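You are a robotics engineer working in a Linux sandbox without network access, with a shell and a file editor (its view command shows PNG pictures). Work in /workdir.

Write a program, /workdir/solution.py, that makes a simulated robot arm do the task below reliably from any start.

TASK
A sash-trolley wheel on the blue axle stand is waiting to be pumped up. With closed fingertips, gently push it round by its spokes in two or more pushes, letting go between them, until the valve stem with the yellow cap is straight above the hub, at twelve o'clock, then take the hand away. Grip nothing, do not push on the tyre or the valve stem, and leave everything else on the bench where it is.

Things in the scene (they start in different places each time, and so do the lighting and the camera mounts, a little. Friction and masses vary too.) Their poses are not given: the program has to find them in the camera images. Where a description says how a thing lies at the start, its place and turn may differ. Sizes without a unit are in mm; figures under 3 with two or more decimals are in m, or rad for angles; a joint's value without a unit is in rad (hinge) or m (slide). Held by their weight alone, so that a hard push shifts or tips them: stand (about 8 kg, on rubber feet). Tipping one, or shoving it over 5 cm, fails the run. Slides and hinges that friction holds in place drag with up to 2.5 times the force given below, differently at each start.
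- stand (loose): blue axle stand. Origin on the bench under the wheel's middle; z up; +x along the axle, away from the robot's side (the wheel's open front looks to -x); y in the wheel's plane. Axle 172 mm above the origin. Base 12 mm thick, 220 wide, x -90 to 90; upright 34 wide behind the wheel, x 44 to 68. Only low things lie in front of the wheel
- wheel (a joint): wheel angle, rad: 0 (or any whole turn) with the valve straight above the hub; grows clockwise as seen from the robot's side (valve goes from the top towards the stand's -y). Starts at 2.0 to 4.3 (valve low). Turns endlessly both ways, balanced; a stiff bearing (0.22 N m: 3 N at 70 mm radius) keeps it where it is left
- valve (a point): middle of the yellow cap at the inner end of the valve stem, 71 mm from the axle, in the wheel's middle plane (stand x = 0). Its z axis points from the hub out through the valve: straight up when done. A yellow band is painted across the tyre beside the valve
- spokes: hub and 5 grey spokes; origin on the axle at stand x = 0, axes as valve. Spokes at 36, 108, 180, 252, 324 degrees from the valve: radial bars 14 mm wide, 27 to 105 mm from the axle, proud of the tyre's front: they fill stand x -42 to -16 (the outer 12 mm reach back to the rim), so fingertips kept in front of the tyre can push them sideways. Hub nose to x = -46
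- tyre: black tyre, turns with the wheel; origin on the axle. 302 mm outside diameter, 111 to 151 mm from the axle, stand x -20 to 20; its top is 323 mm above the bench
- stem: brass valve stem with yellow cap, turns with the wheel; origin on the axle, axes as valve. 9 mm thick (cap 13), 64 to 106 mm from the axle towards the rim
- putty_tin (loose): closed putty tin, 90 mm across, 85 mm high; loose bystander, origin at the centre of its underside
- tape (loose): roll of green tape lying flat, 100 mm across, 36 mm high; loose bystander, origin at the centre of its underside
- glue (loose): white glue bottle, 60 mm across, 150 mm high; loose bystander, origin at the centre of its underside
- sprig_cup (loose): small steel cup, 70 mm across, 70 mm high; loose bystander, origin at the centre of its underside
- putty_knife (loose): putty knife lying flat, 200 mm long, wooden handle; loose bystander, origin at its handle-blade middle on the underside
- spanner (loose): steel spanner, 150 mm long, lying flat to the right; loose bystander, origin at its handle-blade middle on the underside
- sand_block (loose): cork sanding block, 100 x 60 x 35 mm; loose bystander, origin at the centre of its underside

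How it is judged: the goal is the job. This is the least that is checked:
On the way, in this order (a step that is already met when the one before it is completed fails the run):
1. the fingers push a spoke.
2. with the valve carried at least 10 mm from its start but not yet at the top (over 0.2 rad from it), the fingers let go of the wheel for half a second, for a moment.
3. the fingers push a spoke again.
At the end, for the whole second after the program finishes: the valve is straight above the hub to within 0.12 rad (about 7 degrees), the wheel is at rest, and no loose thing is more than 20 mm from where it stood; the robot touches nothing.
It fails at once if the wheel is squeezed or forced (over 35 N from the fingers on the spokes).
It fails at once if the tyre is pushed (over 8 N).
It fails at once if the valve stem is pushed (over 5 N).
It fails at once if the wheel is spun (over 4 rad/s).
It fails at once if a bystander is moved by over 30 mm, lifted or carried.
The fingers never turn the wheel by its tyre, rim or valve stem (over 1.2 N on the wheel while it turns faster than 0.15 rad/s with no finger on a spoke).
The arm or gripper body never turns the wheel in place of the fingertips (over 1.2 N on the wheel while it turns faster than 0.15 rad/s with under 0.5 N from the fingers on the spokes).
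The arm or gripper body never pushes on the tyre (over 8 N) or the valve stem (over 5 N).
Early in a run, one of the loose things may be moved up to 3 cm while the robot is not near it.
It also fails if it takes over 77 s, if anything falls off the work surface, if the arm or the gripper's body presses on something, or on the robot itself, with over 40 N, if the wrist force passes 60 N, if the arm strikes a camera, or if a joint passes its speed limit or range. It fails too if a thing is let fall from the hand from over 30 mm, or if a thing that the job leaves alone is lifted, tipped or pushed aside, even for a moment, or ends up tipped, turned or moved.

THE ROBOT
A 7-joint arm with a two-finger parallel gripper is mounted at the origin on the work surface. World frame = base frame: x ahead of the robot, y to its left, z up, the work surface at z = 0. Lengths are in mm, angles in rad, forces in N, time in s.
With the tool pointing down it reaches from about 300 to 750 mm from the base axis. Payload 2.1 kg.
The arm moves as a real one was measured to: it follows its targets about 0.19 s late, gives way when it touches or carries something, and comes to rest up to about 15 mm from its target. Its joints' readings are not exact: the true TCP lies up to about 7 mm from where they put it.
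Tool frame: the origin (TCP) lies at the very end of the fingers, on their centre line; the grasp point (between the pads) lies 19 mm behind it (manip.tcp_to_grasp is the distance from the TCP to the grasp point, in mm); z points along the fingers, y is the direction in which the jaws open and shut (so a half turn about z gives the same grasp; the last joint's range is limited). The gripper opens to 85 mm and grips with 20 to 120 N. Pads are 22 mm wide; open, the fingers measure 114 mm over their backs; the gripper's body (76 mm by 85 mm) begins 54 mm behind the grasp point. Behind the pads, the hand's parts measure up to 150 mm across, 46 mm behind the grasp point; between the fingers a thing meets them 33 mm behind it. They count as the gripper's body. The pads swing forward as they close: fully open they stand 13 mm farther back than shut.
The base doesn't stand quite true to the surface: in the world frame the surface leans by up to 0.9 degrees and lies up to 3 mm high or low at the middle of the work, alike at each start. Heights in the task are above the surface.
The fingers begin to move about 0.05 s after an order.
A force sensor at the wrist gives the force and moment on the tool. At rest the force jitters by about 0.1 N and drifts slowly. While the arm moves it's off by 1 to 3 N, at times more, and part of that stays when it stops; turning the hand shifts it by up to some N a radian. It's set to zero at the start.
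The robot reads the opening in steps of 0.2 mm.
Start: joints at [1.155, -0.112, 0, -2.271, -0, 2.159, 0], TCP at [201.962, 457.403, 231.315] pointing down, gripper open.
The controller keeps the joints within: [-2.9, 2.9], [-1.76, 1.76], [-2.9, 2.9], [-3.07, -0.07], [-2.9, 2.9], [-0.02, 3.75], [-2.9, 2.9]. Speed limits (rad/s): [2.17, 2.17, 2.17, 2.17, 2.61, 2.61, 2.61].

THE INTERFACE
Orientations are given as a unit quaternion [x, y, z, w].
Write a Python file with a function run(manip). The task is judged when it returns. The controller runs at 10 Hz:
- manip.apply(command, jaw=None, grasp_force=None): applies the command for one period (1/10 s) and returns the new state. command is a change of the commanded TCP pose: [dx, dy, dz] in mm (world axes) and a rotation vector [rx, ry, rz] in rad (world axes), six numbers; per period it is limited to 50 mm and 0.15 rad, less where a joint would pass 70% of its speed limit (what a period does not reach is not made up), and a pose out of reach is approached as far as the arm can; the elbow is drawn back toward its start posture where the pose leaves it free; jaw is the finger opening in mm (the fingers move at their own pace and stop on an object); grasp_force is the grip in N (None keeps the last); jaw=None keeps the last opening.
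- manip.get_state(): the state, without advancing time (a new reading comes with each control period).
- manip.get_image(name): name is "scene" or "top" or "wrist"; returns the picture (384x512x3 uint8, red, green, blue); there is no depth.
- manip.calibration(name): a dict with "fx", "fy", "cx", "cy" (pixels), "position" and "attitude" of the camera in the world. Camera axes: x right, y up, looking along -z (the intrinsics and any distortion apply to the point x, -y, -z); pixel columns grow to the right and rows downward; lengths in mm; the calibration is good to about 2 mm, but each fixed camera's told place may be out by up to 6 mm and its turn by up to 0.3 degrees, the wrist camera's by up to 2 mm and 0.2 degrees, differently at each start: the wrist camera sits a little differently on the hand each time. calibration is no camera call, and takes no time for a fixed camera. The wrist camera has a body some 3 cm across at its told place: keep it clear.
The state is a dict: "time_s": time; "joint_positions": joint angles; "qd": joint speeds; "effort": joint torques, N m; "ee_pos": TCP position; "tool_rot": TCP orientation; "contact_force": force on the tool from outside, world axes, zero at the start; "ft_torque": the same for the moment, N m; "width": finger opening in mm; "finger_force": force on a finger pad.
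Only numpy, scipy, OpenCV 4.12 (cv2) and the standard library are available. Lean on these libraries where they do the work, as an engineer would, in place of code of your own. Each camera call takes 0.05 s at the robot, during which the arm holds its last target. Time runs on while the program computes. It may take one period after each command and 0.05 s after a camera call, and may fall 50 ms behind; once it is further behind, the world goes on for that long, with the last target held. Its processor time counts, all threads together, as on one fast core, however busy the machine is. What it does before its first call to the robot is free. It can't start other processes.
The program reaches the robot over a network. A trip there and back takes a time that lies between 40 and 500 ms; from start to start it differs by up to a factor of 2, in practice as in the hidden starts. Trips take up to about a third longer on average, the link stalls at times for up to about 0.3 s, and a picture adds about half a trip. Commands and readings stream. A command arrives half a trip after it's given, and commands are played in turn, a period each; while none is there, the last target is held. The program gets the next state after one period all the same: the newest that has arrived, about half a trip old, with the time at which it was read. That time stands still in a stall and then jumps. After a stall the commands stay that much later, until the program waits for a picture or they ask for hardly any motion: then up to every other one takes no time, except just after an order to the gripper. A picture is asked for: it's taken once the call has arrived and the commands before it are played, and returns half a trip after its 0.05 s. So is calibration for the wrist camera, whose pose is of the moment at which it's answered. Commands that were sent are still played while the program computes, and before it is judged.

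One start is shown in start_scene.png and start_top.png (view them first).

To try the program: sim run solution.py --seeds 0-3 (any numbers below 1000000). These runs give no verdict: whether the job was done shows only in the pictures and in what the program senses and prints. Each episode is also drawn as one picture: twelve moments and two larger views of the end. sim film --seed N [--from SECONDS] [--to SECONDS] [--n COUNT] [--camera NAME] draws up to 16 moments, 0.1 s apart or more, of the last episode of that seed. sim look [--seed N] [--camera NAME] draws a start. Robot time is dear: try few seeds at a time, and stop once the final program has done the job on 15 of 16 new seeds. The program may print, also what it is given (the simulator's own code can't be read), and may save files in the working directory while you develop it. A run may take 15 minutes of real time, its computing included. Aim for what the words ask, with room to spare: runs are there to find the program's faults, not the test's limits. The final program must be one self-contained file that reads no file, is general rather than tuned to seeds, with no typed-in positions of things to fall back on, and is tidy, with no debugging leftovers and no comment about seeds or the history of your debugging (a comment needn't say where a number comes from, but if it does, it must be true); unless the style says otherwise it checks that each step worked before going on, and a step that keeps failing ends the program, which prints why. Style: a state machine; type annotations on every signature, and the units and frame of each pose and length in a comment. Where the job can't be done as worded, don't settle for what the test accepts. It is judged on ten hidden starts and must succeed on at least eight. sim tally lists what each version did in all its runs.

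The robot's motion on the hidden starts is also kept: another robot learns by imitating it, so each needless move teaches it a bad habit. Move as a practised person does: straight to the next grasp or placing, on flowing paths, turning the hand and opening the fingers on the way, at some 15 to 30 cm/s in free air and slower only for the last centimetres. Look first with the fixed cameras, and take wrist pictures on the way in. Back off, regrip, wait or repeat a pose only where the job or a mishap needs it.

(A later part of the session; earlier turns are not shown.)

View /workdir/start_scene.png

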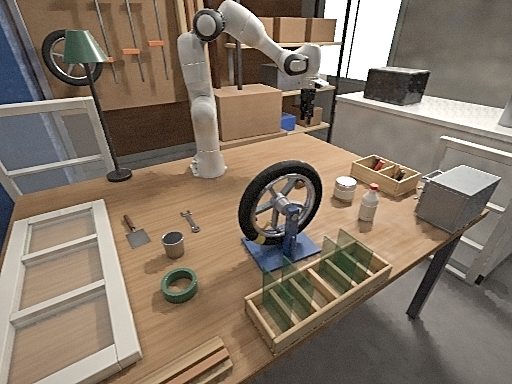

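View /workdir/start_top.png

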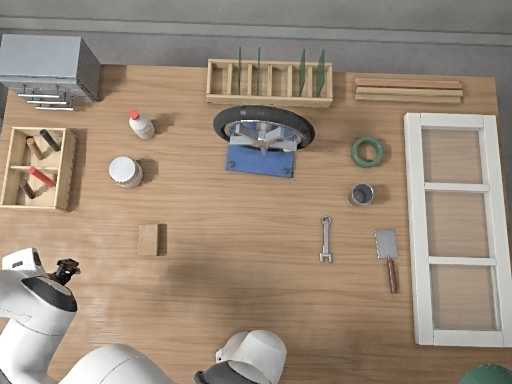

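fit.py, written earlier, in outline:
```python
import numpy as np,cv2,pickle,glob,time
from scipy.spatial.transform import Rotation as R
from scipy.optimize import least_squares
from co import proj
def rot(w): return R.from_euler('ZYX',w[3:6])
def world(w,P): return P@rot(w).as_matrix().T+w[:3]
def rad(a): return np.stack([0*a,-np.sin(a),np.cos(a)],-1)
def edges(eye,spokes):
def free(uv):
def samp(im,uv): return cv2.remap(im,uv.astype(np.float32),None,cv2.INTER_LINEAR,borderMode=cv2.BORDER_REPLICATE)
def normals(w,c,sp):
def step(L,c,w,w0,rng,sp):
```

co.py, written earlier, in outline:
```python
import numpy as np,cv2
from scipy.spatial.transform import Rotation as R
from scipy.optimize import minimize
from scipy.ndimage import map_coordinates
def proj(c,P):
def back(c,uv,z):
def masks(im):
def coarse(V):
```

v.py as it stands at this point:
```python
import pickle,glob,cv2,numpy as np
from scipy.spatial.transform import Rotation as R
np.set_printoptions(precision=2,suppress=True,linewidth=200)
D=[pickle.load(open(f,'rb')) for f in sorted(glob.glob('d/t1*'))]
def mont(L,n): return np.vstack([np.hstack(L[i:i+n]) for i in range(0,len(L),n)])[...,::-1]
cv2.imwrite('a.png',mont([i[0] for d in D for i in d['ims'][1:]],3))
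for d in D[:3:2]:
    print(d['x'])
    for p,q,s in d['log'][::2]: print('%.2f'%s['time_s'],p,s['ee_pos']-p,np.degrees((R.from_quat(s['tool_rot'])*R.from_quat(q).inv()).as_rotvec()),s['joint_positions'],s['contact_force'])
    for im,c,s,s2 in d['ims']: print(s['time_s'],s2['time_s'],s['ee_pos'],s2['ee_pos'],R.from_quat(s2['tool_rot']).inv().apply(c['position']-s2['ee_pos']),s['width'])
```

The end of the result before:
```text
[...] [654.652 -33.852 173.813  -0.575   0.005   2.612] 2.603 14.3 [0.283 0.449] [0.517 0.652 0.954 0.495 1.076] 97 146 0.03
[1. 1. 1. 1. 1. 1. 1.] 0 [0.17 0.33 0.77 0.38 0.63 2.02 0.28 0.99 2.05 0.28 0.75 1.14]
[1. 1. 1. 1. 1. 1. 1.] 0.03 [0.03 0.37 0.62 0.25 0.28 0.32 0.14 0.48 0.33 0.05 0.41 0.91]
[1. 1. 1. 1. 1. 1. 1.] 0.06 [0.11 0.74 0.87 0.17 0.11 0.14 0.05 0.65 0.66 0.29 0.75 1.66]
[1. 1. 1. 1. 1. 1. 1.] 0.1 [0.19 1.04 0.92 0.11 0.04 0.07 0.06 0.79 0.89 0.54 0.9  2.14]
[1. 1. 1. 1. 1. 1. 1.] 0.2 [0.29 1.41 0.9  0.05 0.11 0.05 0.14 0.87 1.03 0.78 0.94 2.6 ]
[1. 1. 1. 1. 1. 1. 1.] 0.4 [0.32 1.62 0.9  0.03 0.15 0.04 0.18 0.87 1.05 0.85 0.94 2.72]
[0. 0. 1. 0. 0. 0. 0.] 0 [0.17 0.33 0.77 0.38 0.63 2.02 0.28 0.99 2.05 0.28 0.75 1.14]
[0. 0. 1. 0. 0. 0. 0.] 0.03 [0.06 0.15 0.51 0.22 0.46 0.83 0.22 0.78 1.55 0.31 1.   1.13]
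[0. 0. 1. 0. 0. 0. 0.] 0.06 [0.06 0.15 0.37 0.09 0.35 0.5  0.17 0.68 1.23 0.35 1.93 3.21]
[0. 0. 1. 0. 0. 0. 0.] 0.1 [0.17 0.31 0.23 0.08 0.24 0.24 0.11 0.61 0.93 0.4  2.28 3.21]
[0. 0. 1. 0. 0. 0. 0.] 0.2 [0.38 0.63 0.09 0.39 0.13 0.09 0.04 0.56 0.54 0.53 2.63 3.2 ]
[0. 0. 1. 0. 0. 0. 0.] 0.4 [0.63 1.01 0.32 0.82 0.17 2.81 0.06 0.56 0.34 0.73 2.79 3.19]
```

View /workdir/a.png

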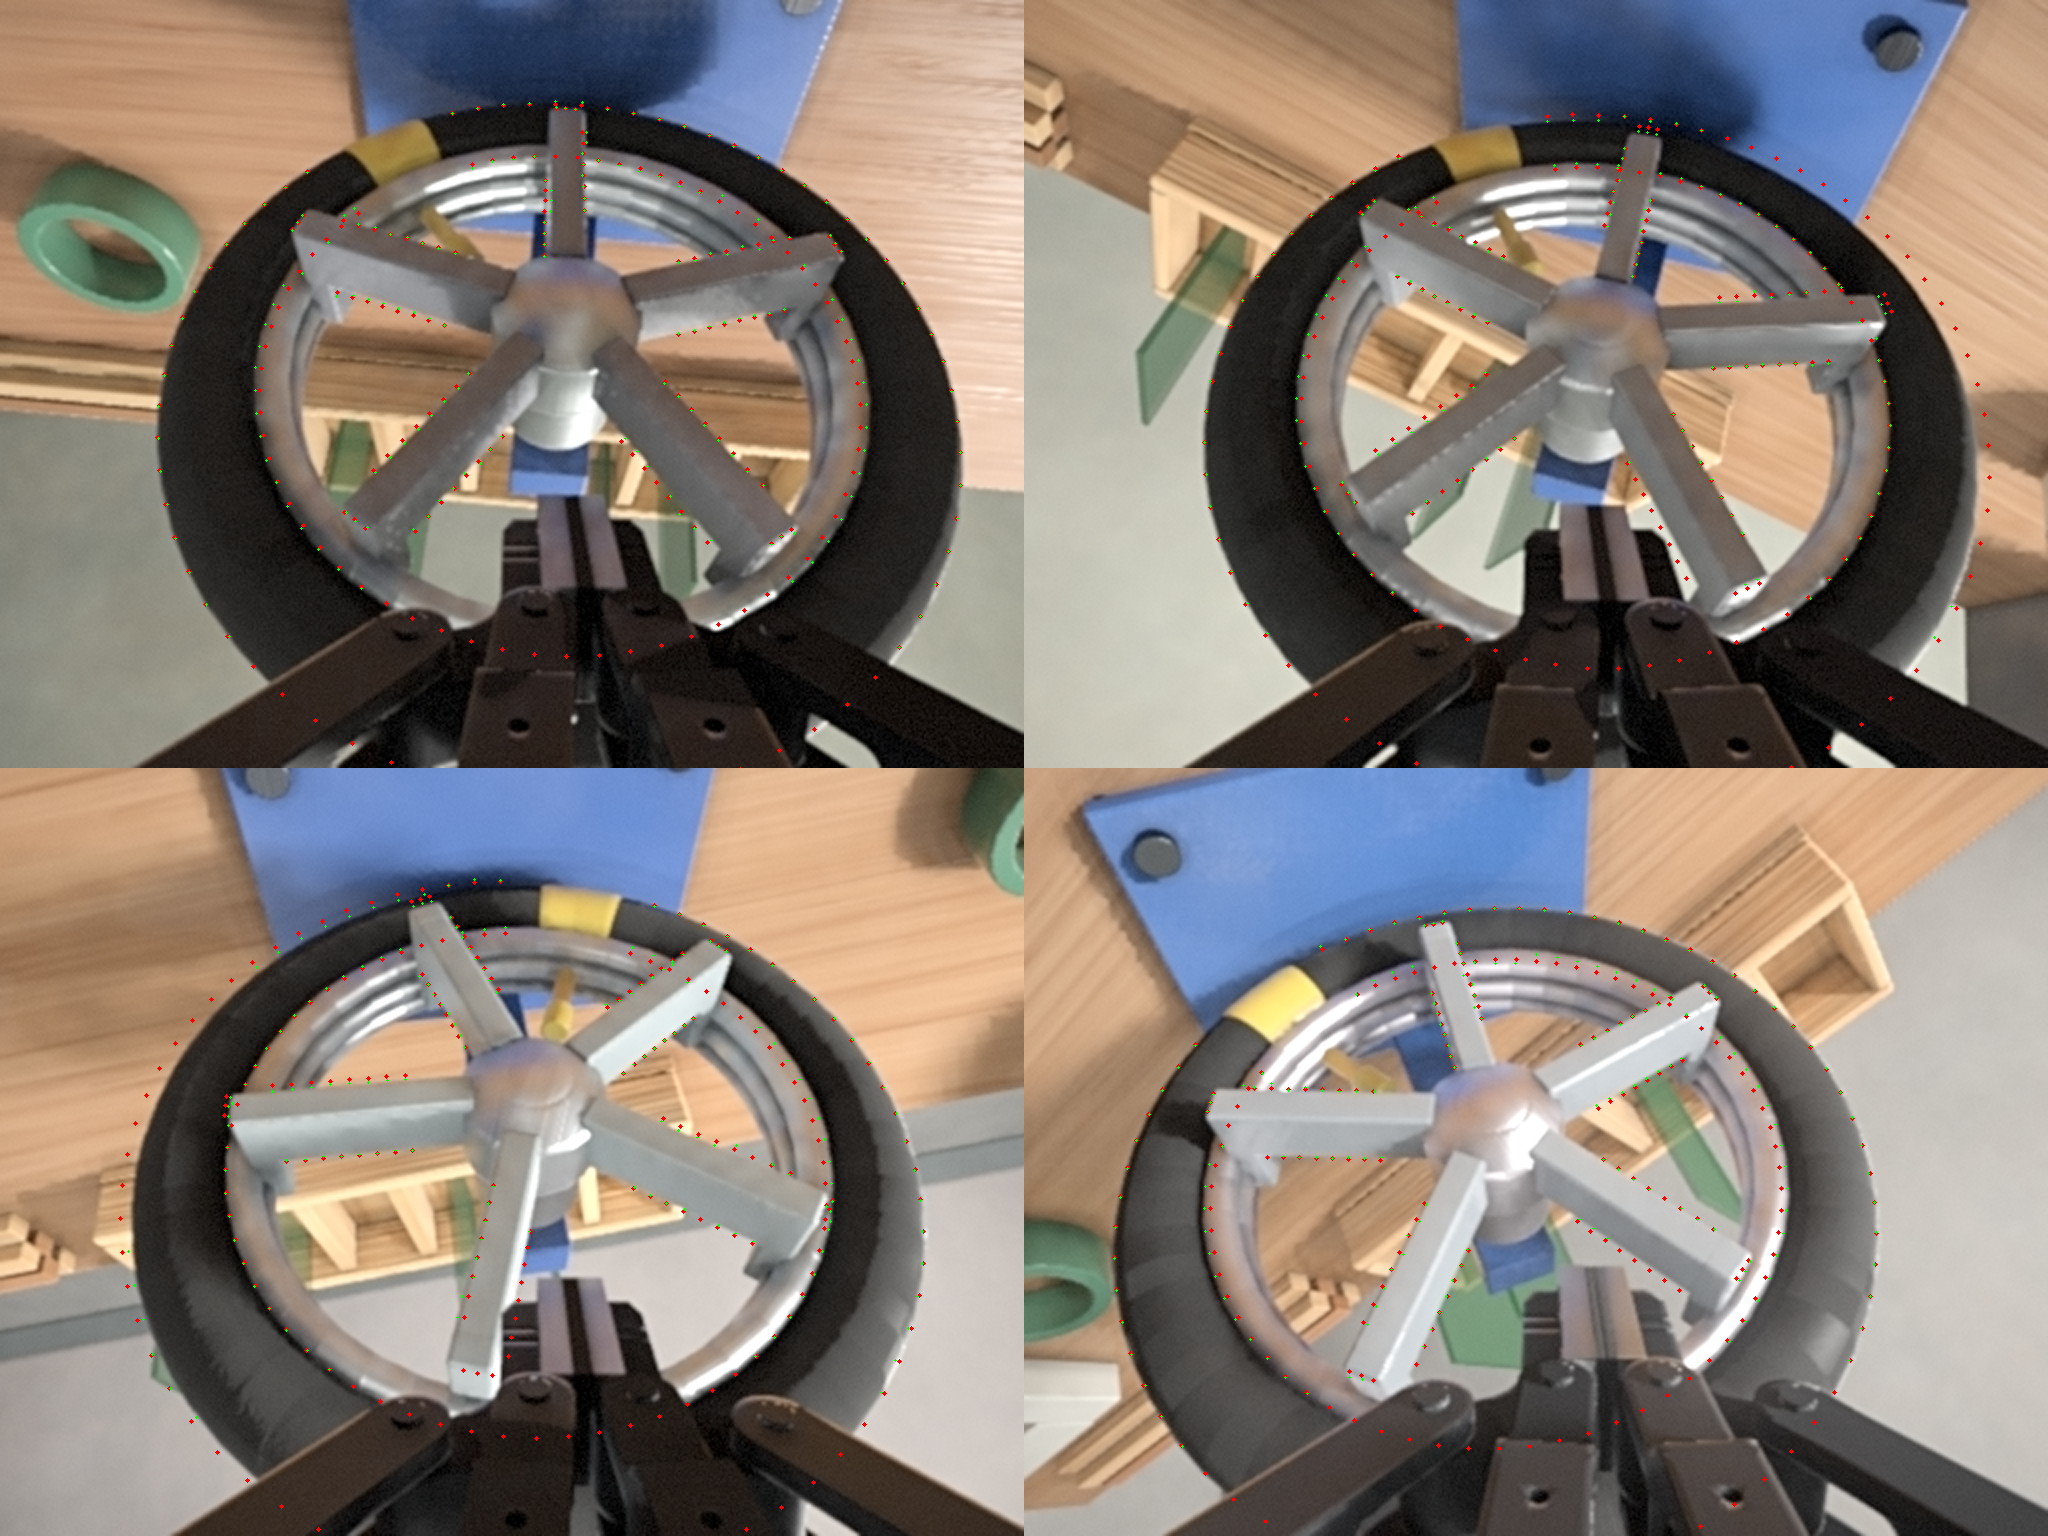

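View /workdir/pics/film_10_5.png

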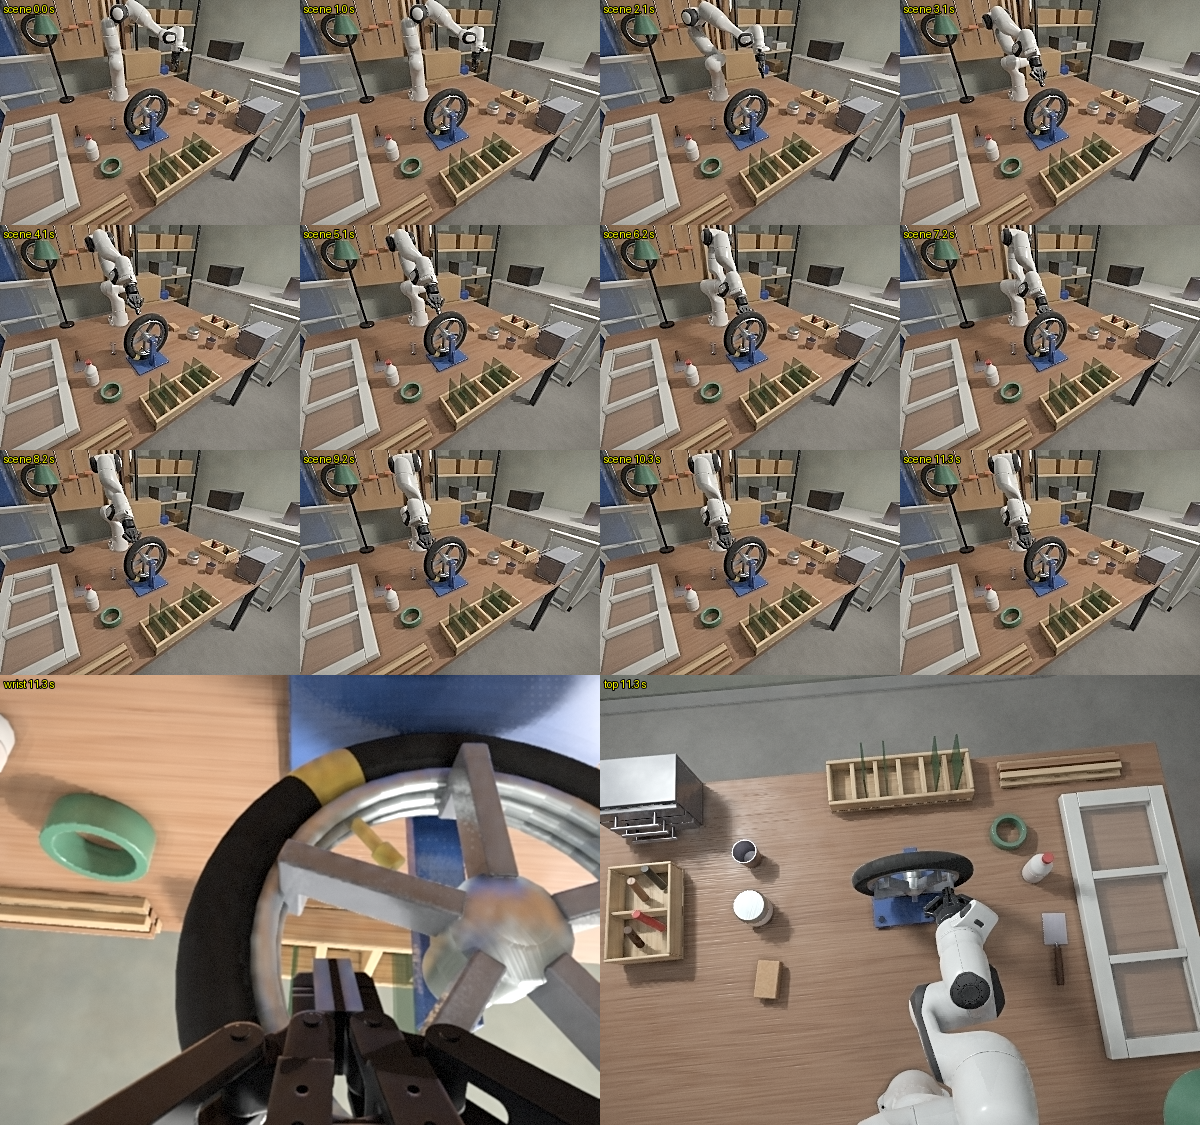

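```bash
cd /workdir; cat > cal.py <<'E'
import fit
from fit import *
fit.RI,fit.XI=115,-12.5
obs=[];W=[]
for f in sorted(glob.glob('d/t1*')):
    d=pickle.load(open(f,'rb'));x=d['x'];print(x)
    w0=np.array([x[0]+12,x[1],172,x[2],0,0])
    for j,(im,c,s,s2) in enumerate(d['ims']):
        L=cv2.GaussianBlur(np.log(im.astype(np.float32)+60),(0,0),.8)
        w=w0.copy()
        if j==0:
            for rg in(30,20,14,10):w,*_=step(L,c,w,w,rg,False)
            w[5]=band(im,c,w)[0]
        for rg in(8,6,4,3,3):w,q,r,K,nv=step(L,c,w,w,rg,True)
        w0=w
        print(w,np.array([np.median(r[K==k]) for k in range(2)]),np.array([np.median(abs(r[K==k])) for k in range(5)]),(abs(r)<1.5).sum(),nv)
        P,K,uv,n=normals(w,c,1);i=np.linalg.norm(uv[None]-q[:,None],axis=2).argmin(1)
        if j:obs.append((c,P[i],K[i],q,n[i]));W.append(w)
def res(v):
    o=[]
    for (c,P,K,q,n),w in zip(obs,v[6:].reshape(-1,6)):
        P=P.copy();P[K==1,1:]*=1+v[0]/115;P[K==1,0]+=v[1];P[K==0,1:]*=1+v[2]/150
        u=(proj(c,world(w,P))-[c['cx'],c['cy']])/c['fx'];u=u*(1+v[3]+v[4]*(u**2).sum(1)[:,None])*c['fx']+[c['cx'],c['cy']]
        o.append(((u-q)*n).sum(1))
    return np.r_[np.concatenate(o),v[5]]
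r=least_squares(res,np.r_[np.zeros(6),np.ravel(W)],loss='cauchy',f_scale=.5,x_scale='jac');print(r.x.reshape(-1,6),np.median(abs(r.fun)))
E
python3 cal.py
```

```text
[571.2   -60.775   0.011]
[575.043 -61.685 171.722  -0.005   0.001   2.453] [0.233 0.472] [0.46  0.698 0.853 0.965 0.456] 170 196
[574.199 -61.345 172.535  -0.003  -0.001   2.453] [0.231 0.487] [0.449 0.741 0.939 0.829 0.305] 164 198
[573.802 -59.63  173.739   0.008  -0.009   2.504] [-1.522 -0.222] [1.522 0.966 0.607 1.777 0.961] 59 140
[586.525 -57.985 161.468  -0.038   0.02    2.472] [-0.096 -0.111] [0.774 1.934 0.598 1.93  0.859] 51 114
[616.552  -4.64    0.413]
[639.854 -13.296 173.748   0.384   0.012   2.465] [0.512 0.371] [0.536 0.472 0.523 1.264 0.459] 161 187
[639.376 -12.076 174.629   0.386   0.011   2.462] [0.458 0.499] [0.486 0.51  0.511 1.25  0.634] 168 189
[638.036  -8.87  174.791   0.376   0.002   2.467] [0.276 0.492] [0.473 0.507 0.511 1.141 0.232] 123 145
[638.139 -10.96  174.574   0.396  -0.002   2.464] [-0.003  0.267] [0.419 0.498 1.264 0.42  0.013] 88 98
[628.322  46.346  -0.151]
[638.395  54.781 174.092  -0.165  -0.01    3.463] [0.259 0.501] [0.473 0.506 0.901 0.321 0.386] 163 187
[637.727  54.423 174.449  -0.166  -0.008   3.461] [0.265 0.469] [0.49  0.726 0.995 0.281 0.485] 163 187
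[637.383  54.73  174.494  -0.167   0.004   3.469] [0.514 0.482] [0.515 0.489 0.354 0.879 0.287] 125 137
[637.842  55.461 175.067  -0.143   0.007   3.478] [-0.071 -0.012] [0.463 0.276 0.497 0.77  0.702] 106 129
[632.821 -31.891  -0.621]
[659.524 -37.663 172.579  -0.615  -0.004   2.61 ] [0.133 0.253] [0.31  0.783 0.493 0.538 0.283] 169 189
[658.76  -38.593 172.623  -0.614  -0.002   2.609] [0.28  0.507] [0.362 0.727 0.526 0.504 0.336] 167 188
[658.388 -37.695 172.253  -0.621   0.005   2.606] [0.248 0.197] [0.5   0.259 0.45  0.516 0.259] 112 119
[658.588 -35.571 172.201  -0.612  -0.011   2.608] [0.002 0.76 ] [0.283 0.967 1.219 0.364 0.266] 119 147
[[ -0.654  -2.223   0.135  -0.026  -0.009  -0.   ]
 [567.582 -61.196 176.622  -0.001   0.003   2.455]
 [568.882 -59.322 176.531   0.011  -0.014   2.503]
 [580.955 -57.786 164.599  -0.039   0.019   2.474]
 [632.75  -13.617 179.009   0.384   0.014   2.463]
 [632.279 -10.562 177.961   0.377   0.003   2.467]
 [632.381 -12.247 177.609   0.392  -0.003   2.463]
 [631.288  54.75  178.734  -0.162   0.      3.461]
 [631.837  55.254 177.615  -0.166   0.005   3.468]
 [632.304  55.691 178.236  -0.145   0.009   3.482]
 [652.235 -35.834 176.772  -0.614   0.      2.609]
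 [652.902 -35.401 175.289  -0.617   0.004   2.609]
 [652.451 -32.862 175.356  -0.605  -0.01    2.612]] 0.3697612243635989
```

```bash
cd /workdir; sed -i 's/if j==0:/if j==0 or j==2:/; s/(30,20,14,10)/(40,30,30,20,20,14,10)/' cal.py; python3 cal.py; sim film --seed 5 --from 3 --to 7.5 --n 16 --camera top;  sim film --seed 4 --from 0 --to 4.5 --n 16 --camera top
```

```text
[571.2   -60.775   0.011]
[575.074 -61.671 171.715  -0.005   0.002   2.453] [0.221 0.516] [0.415 0.694 0.745 1.025 0.297] 165 196
[574.177 -61.279 172.608  -0.004  -0.      2.451] [0.249 0.495] [0.405 0.716 0.754 0.809 0.256] 172 198
[547.285 -46.685 171.817  -0.007   0.007   2.462] [0.338 0.787] [0.629 0.859 0.581 1.123 0.215] 115 139
[545.703 -46.832 171.812   0.015  -0.008   2.453] [0.012 0.041] [0.517 0.725 1.599 0.654 0.807] 70 92
[616.552  -4.64    0.413]
[639.858 -13.3   173.73    0.384   0.012   2.465] [0.518 0.292] [0.52  0.499 0.529 1.24  0.506] 166 187
[639.4   -12.056 174.652   0.385   0.01    2.463] [0.448 0.501] [0.48  0.759 0.549 1.308 0.636] 168 189
[638.027  -8.871 174.815   0.376   0.002   2.467] [0.273 0.485] [0.275 0.491 0.5   1.145 0.26 ] 119 145
[638.144 -10.97  174.576   0.396  -0.002   2.464] [0.009 0.296] [0.409 0.485 1.244 0.288 0.024] 89 98
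[628.322  46.346  -0.151]
[638.353  54.76  174.09   -0.165  -0.01    3.462] [0.268 0.503] [0.452 0.513 0.906 0.266 0.461] 165 187
[637.744  54.427 174.459  -0.166  -0.008   3.461] [0.256 0.497] [0.471 0.765 0.855 0.39  0.402] 164 187
[637.434  54.723 174.398  -0.167   0.001   3.469] [0.484 0.556] [0.493 0.565 0.605 0.801 0.338] 127 137
[637.773  55.475 175.088  -0.142   0.007   3.477] [-0.007  0.004] [0.502 0.253 0.469 0.552 0.725] 107 129
[632.821 -31.891  -0.621]
[659.53  -37.647 172.592  -0.616  -0.003   2.609] [0.056 0.24 ] [0.3   0.729 0.552 0.533 0.372] 168 189
[658.739 -38.609 172.639  -0.614  -0.003   2.61 ] [0.281 0.498] [0.305 0.735 0.467 0.554 0.468] 167 188
[658.373 -37.703 172.235  -0.621   0.004   8.89 ] [0.233 0.229] [0.48  0.309 0.447 0.446 0.293] 110 118
[658.582 -35.598 172.167  -0.612  -0.011   8.891] [0.013 0.741] [0.306 0.947 1.221 0.319 0.299] 117 147
[[ -0.642  -2.186   0.157  -0.025  -0.008   0.   ]
 [568.052 -61.077 176.49   -0.003   0.004   2.45 ]
 [542.704 -46.506 174.164  -0.007   0.007   2.46 ]
 [540.858 -46.569 174.568   0.012  -0.01    2.456]
 [633.231 -13.476 178.692   0.384   0.014   2.464]
 [632.703 -10.429 177.748   0.377   0.003   2.467]
 [632.856 -12.162 177.372   0.392  -0.003   2.463]
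 [631.752  54.711 178.497  -0.162   0.      3.461]
 [632.289  55.214 177.272  -0.166   0.004   3.468]
 [632.587  55.705 178.042  -0.144   0.008   3.481]
 [652.666 -36.043 176.483  -0.614  -0.      2.61 ]
 [653.286 -35.583 175.049  -0.618   0.003   8.892]
 [652.857 -33.052 175.089  -0.605  -0.011   8.894]] 0.3430942925813602
picture: /workdir/pics/part_0_5.png
picture: /workdir/pics/part_1_4.png
```

View /workdir/pics/part_0_5.png

View /workdir/pics/part_1_4.png

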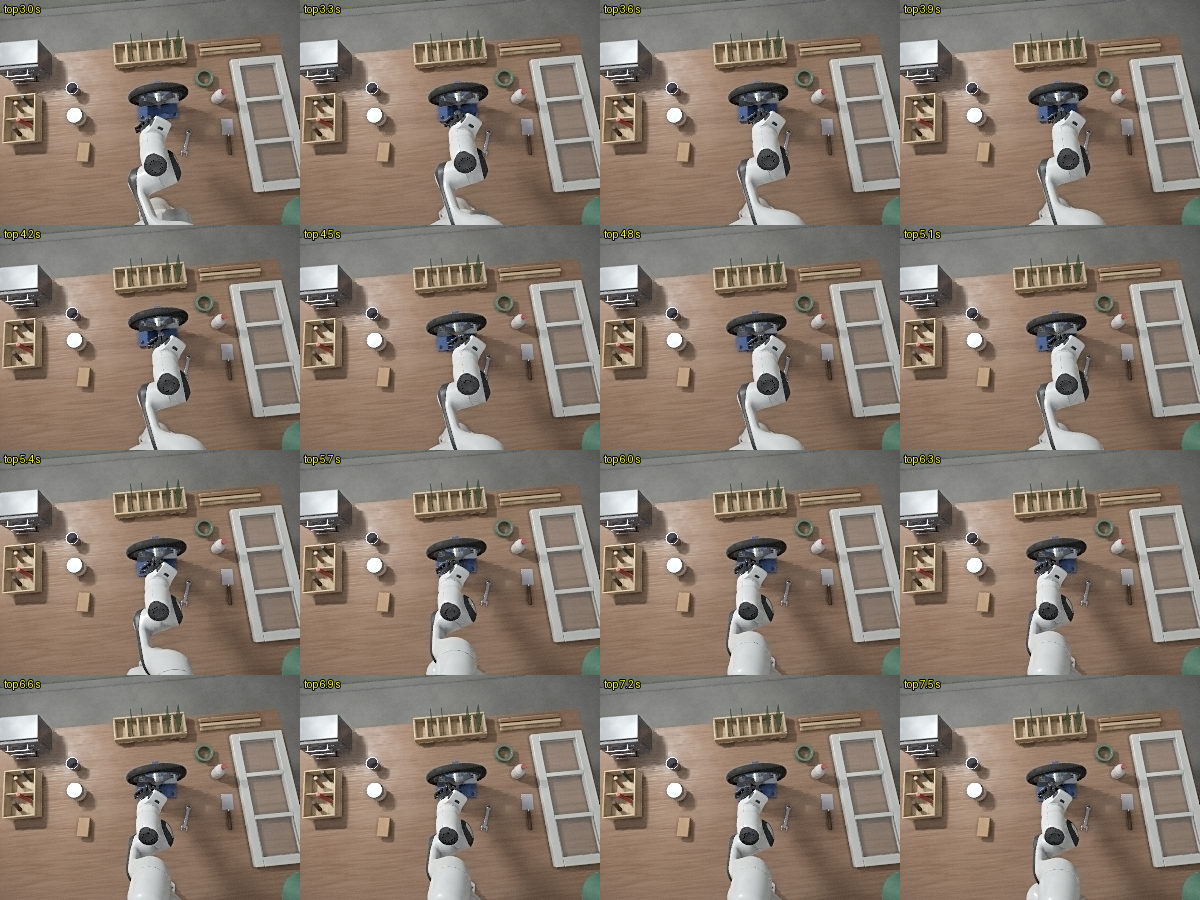

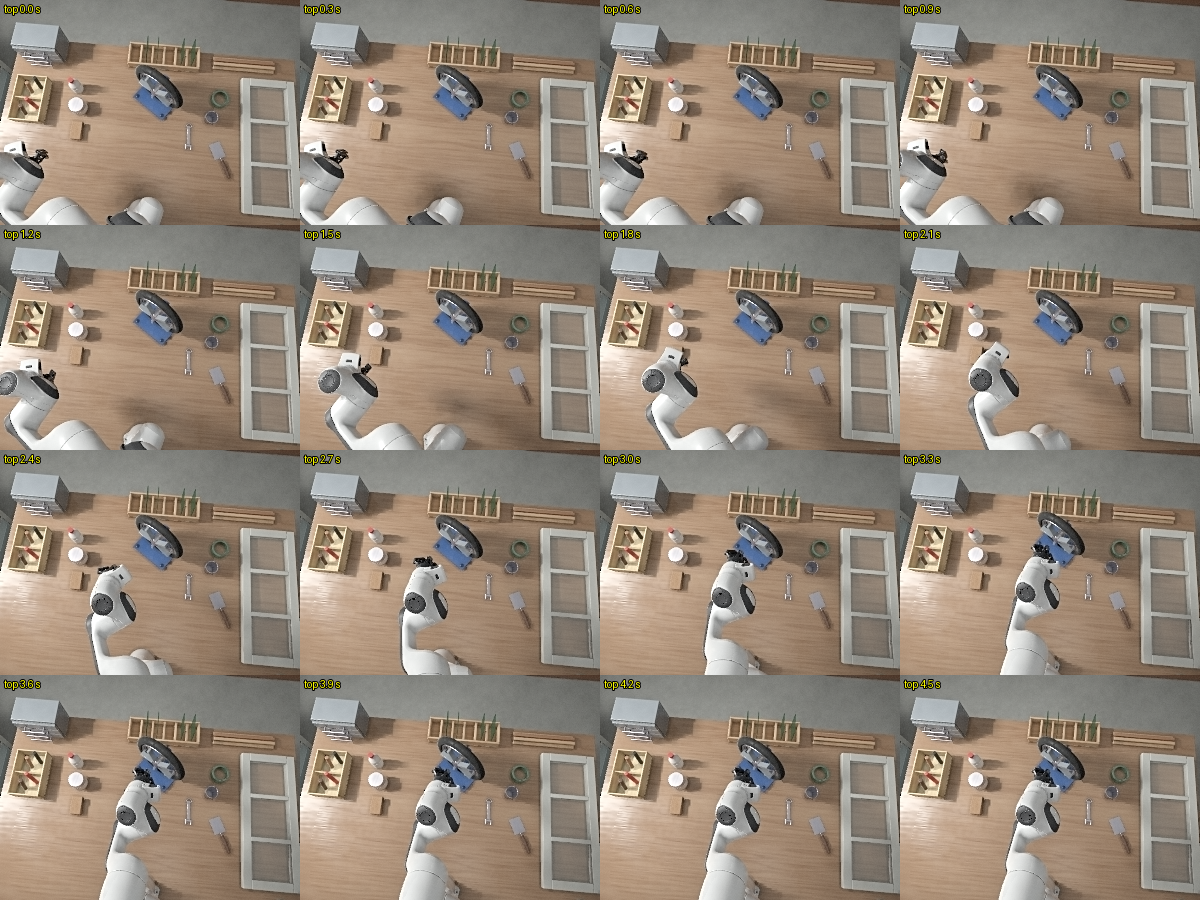

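```bash
cd /workdir; sim film --seed 5 --from 4.1 --to 5.2 --n 12 --camera wrist; cat > v.py <<'E'
import fit
from fit import *
from co import masks
W=[[574.2,-61.3,172.6,-.004,0,2.45],[639.4,-12,174.6,.385,0,2.46],[637.7,54.4,174.4,-.166,0,3.46],[658.7,-38.6,172.6,-.614,0,2.61]]
L=[]
for f,w in zip(sorted(glob.glob('d/t1*')),np.array(W)):
    d=pickle.load(open(f,'rb'));o=[]
    for im,c in d['V']:
        w[5]=0;P,K,uv,n=normals(w,c,0);uv=np.r_[uv[K==0],proj(c,world(w,np.array([[a,b,-160] for a in(-90,90) for b in(-110,110)])))]*3+1
        im=im.copy();im[masks(im)[1],1]+=60
        im=cv2.resize(im,None,fx=3,fy=3,interpolation=cv2.INTER_CUBIC)
        for u in uv:cv2.circle(im,tuple(np.round(u).astype(int)),2,(255,0,0),-1)
        m=uv.mean(0).astype(int);o.append(im[m[1]-200:m[1]+250,m[0]-225:m[0]+225])
    L.append(np.vstack(o))
cv2.imwrite('a.png',np.hstack(L)[...,::-1])
E
python3 v.py; cp $(ls -t pics/part* | head -1) b.png
```

View /workdir/a.png

View /workdir/b.png

```text
picture: /workdir/pics/part_2_5.png
```

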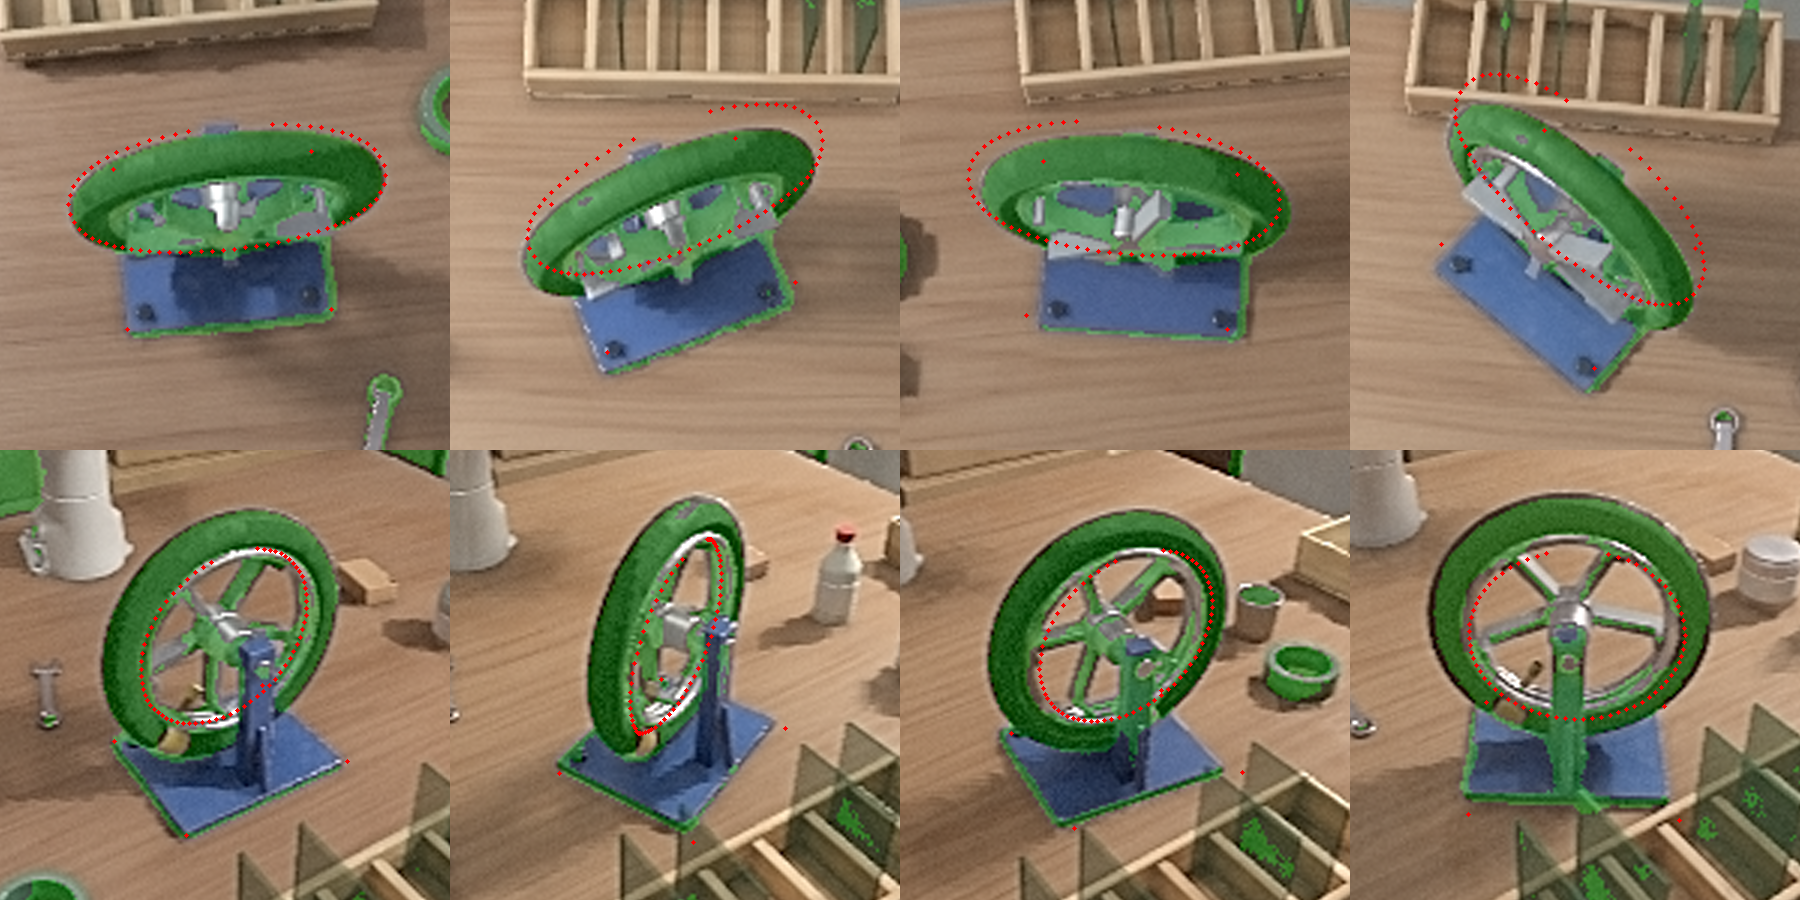

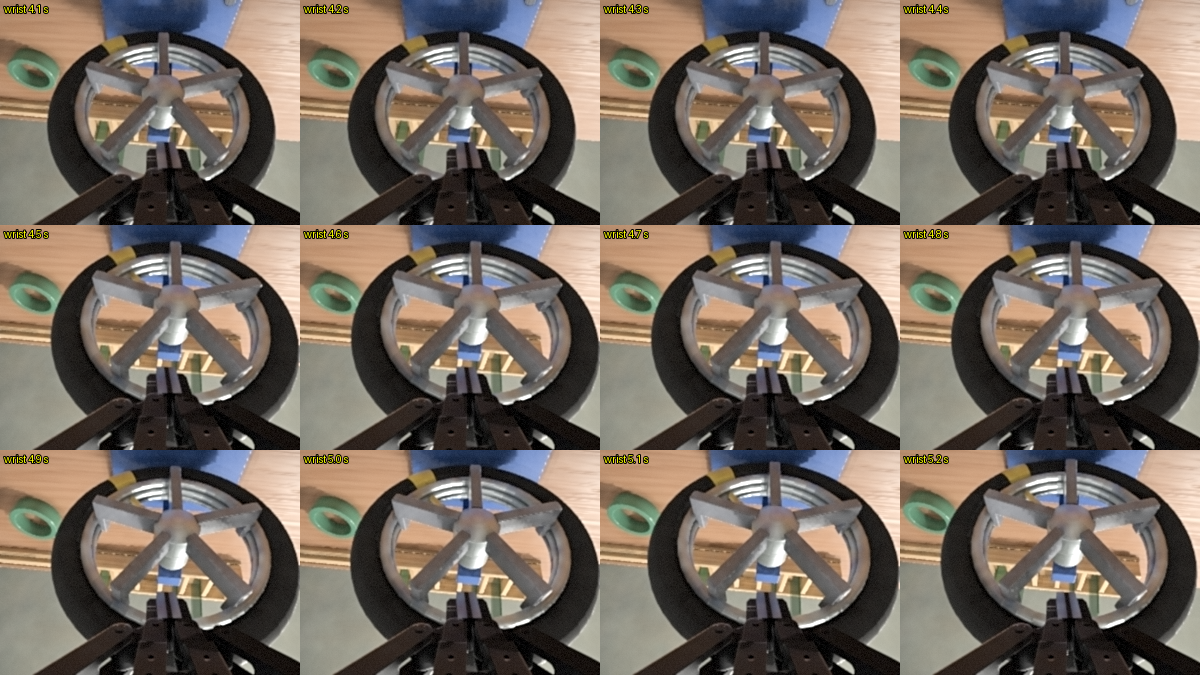

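```bash
cd /workdir; cat > sh.py <<'E'
import subprocess,sys,cv2,numpy as np
for s in sys.argv[1:]:
    f=subprocess.run(f'sim film --seed {s} --from 0 --to 7.5 --n 16 --camera scene',shell=True,capture_output=True,text=True).stdout.split()[-1]
    im=cv2.imread(f);o=[]
    for k in range(16):
        t=im[k//4*225:k//4*225+225,k%4*300:k%4*300+300][125:175,110:230]
        m=cv2.inRange(cv2.cvtColor(t,cv2.COLOR_BGR2HSV),(100,70,30),(125,255,255));y,x=np.nonzero(m);o.append('%.1f,%.1f'%(x.mean(),y.mean()))
    print(s,*o)
E
python3 sh.py 2 3 4 5
```

```text
2 57.0,8.3 56.9,8.3 56.9,8.3 57.0,8.3 59.1,8.9 59.3,9.0 59.4,9.0 59.4,8.9 59.3,8.9 59.4,8.9 59.4,9.0 59.4,9.0 59.3,8.9 59.3,8.9 59.4,9.0 59.5,9.0
3 52.2,10.5 52.2,10.5 52.2,10.6 52.1,10.6 51.7,10.7 52.8,13.0 53.0,12.9 53.0,12.9 53.0,12.9 53.0,12.9 52.9,12.9 52.7,13.0 52.7,13.0 52.7,13.0 52.7,13.0 52.9,13.0
4 47.3,19.4 47.3,19.4 47.1,19.4 47.4,19.4 47.1,19.4 47.0,19.4 47.2,19.4 47.4,21.3 47.4,21.3 47.4,21.3 47.4,21.3 47.3,21.3 47.3,21.3 47.4,21.3 47.4,21.3 47.4,21.3
5 38.6,11.6 38.6,11.6 38.5,11.6 38.6,11.6 38.6,11.6 38.5,11.6 38.5,11.6 38.6,11.6 38.6,11.6 37.6,9.3 37.6,9.3 37.5,9.3 37.4,9.3 37.4,9.3 37.4,9.3 37.4,9.3
```

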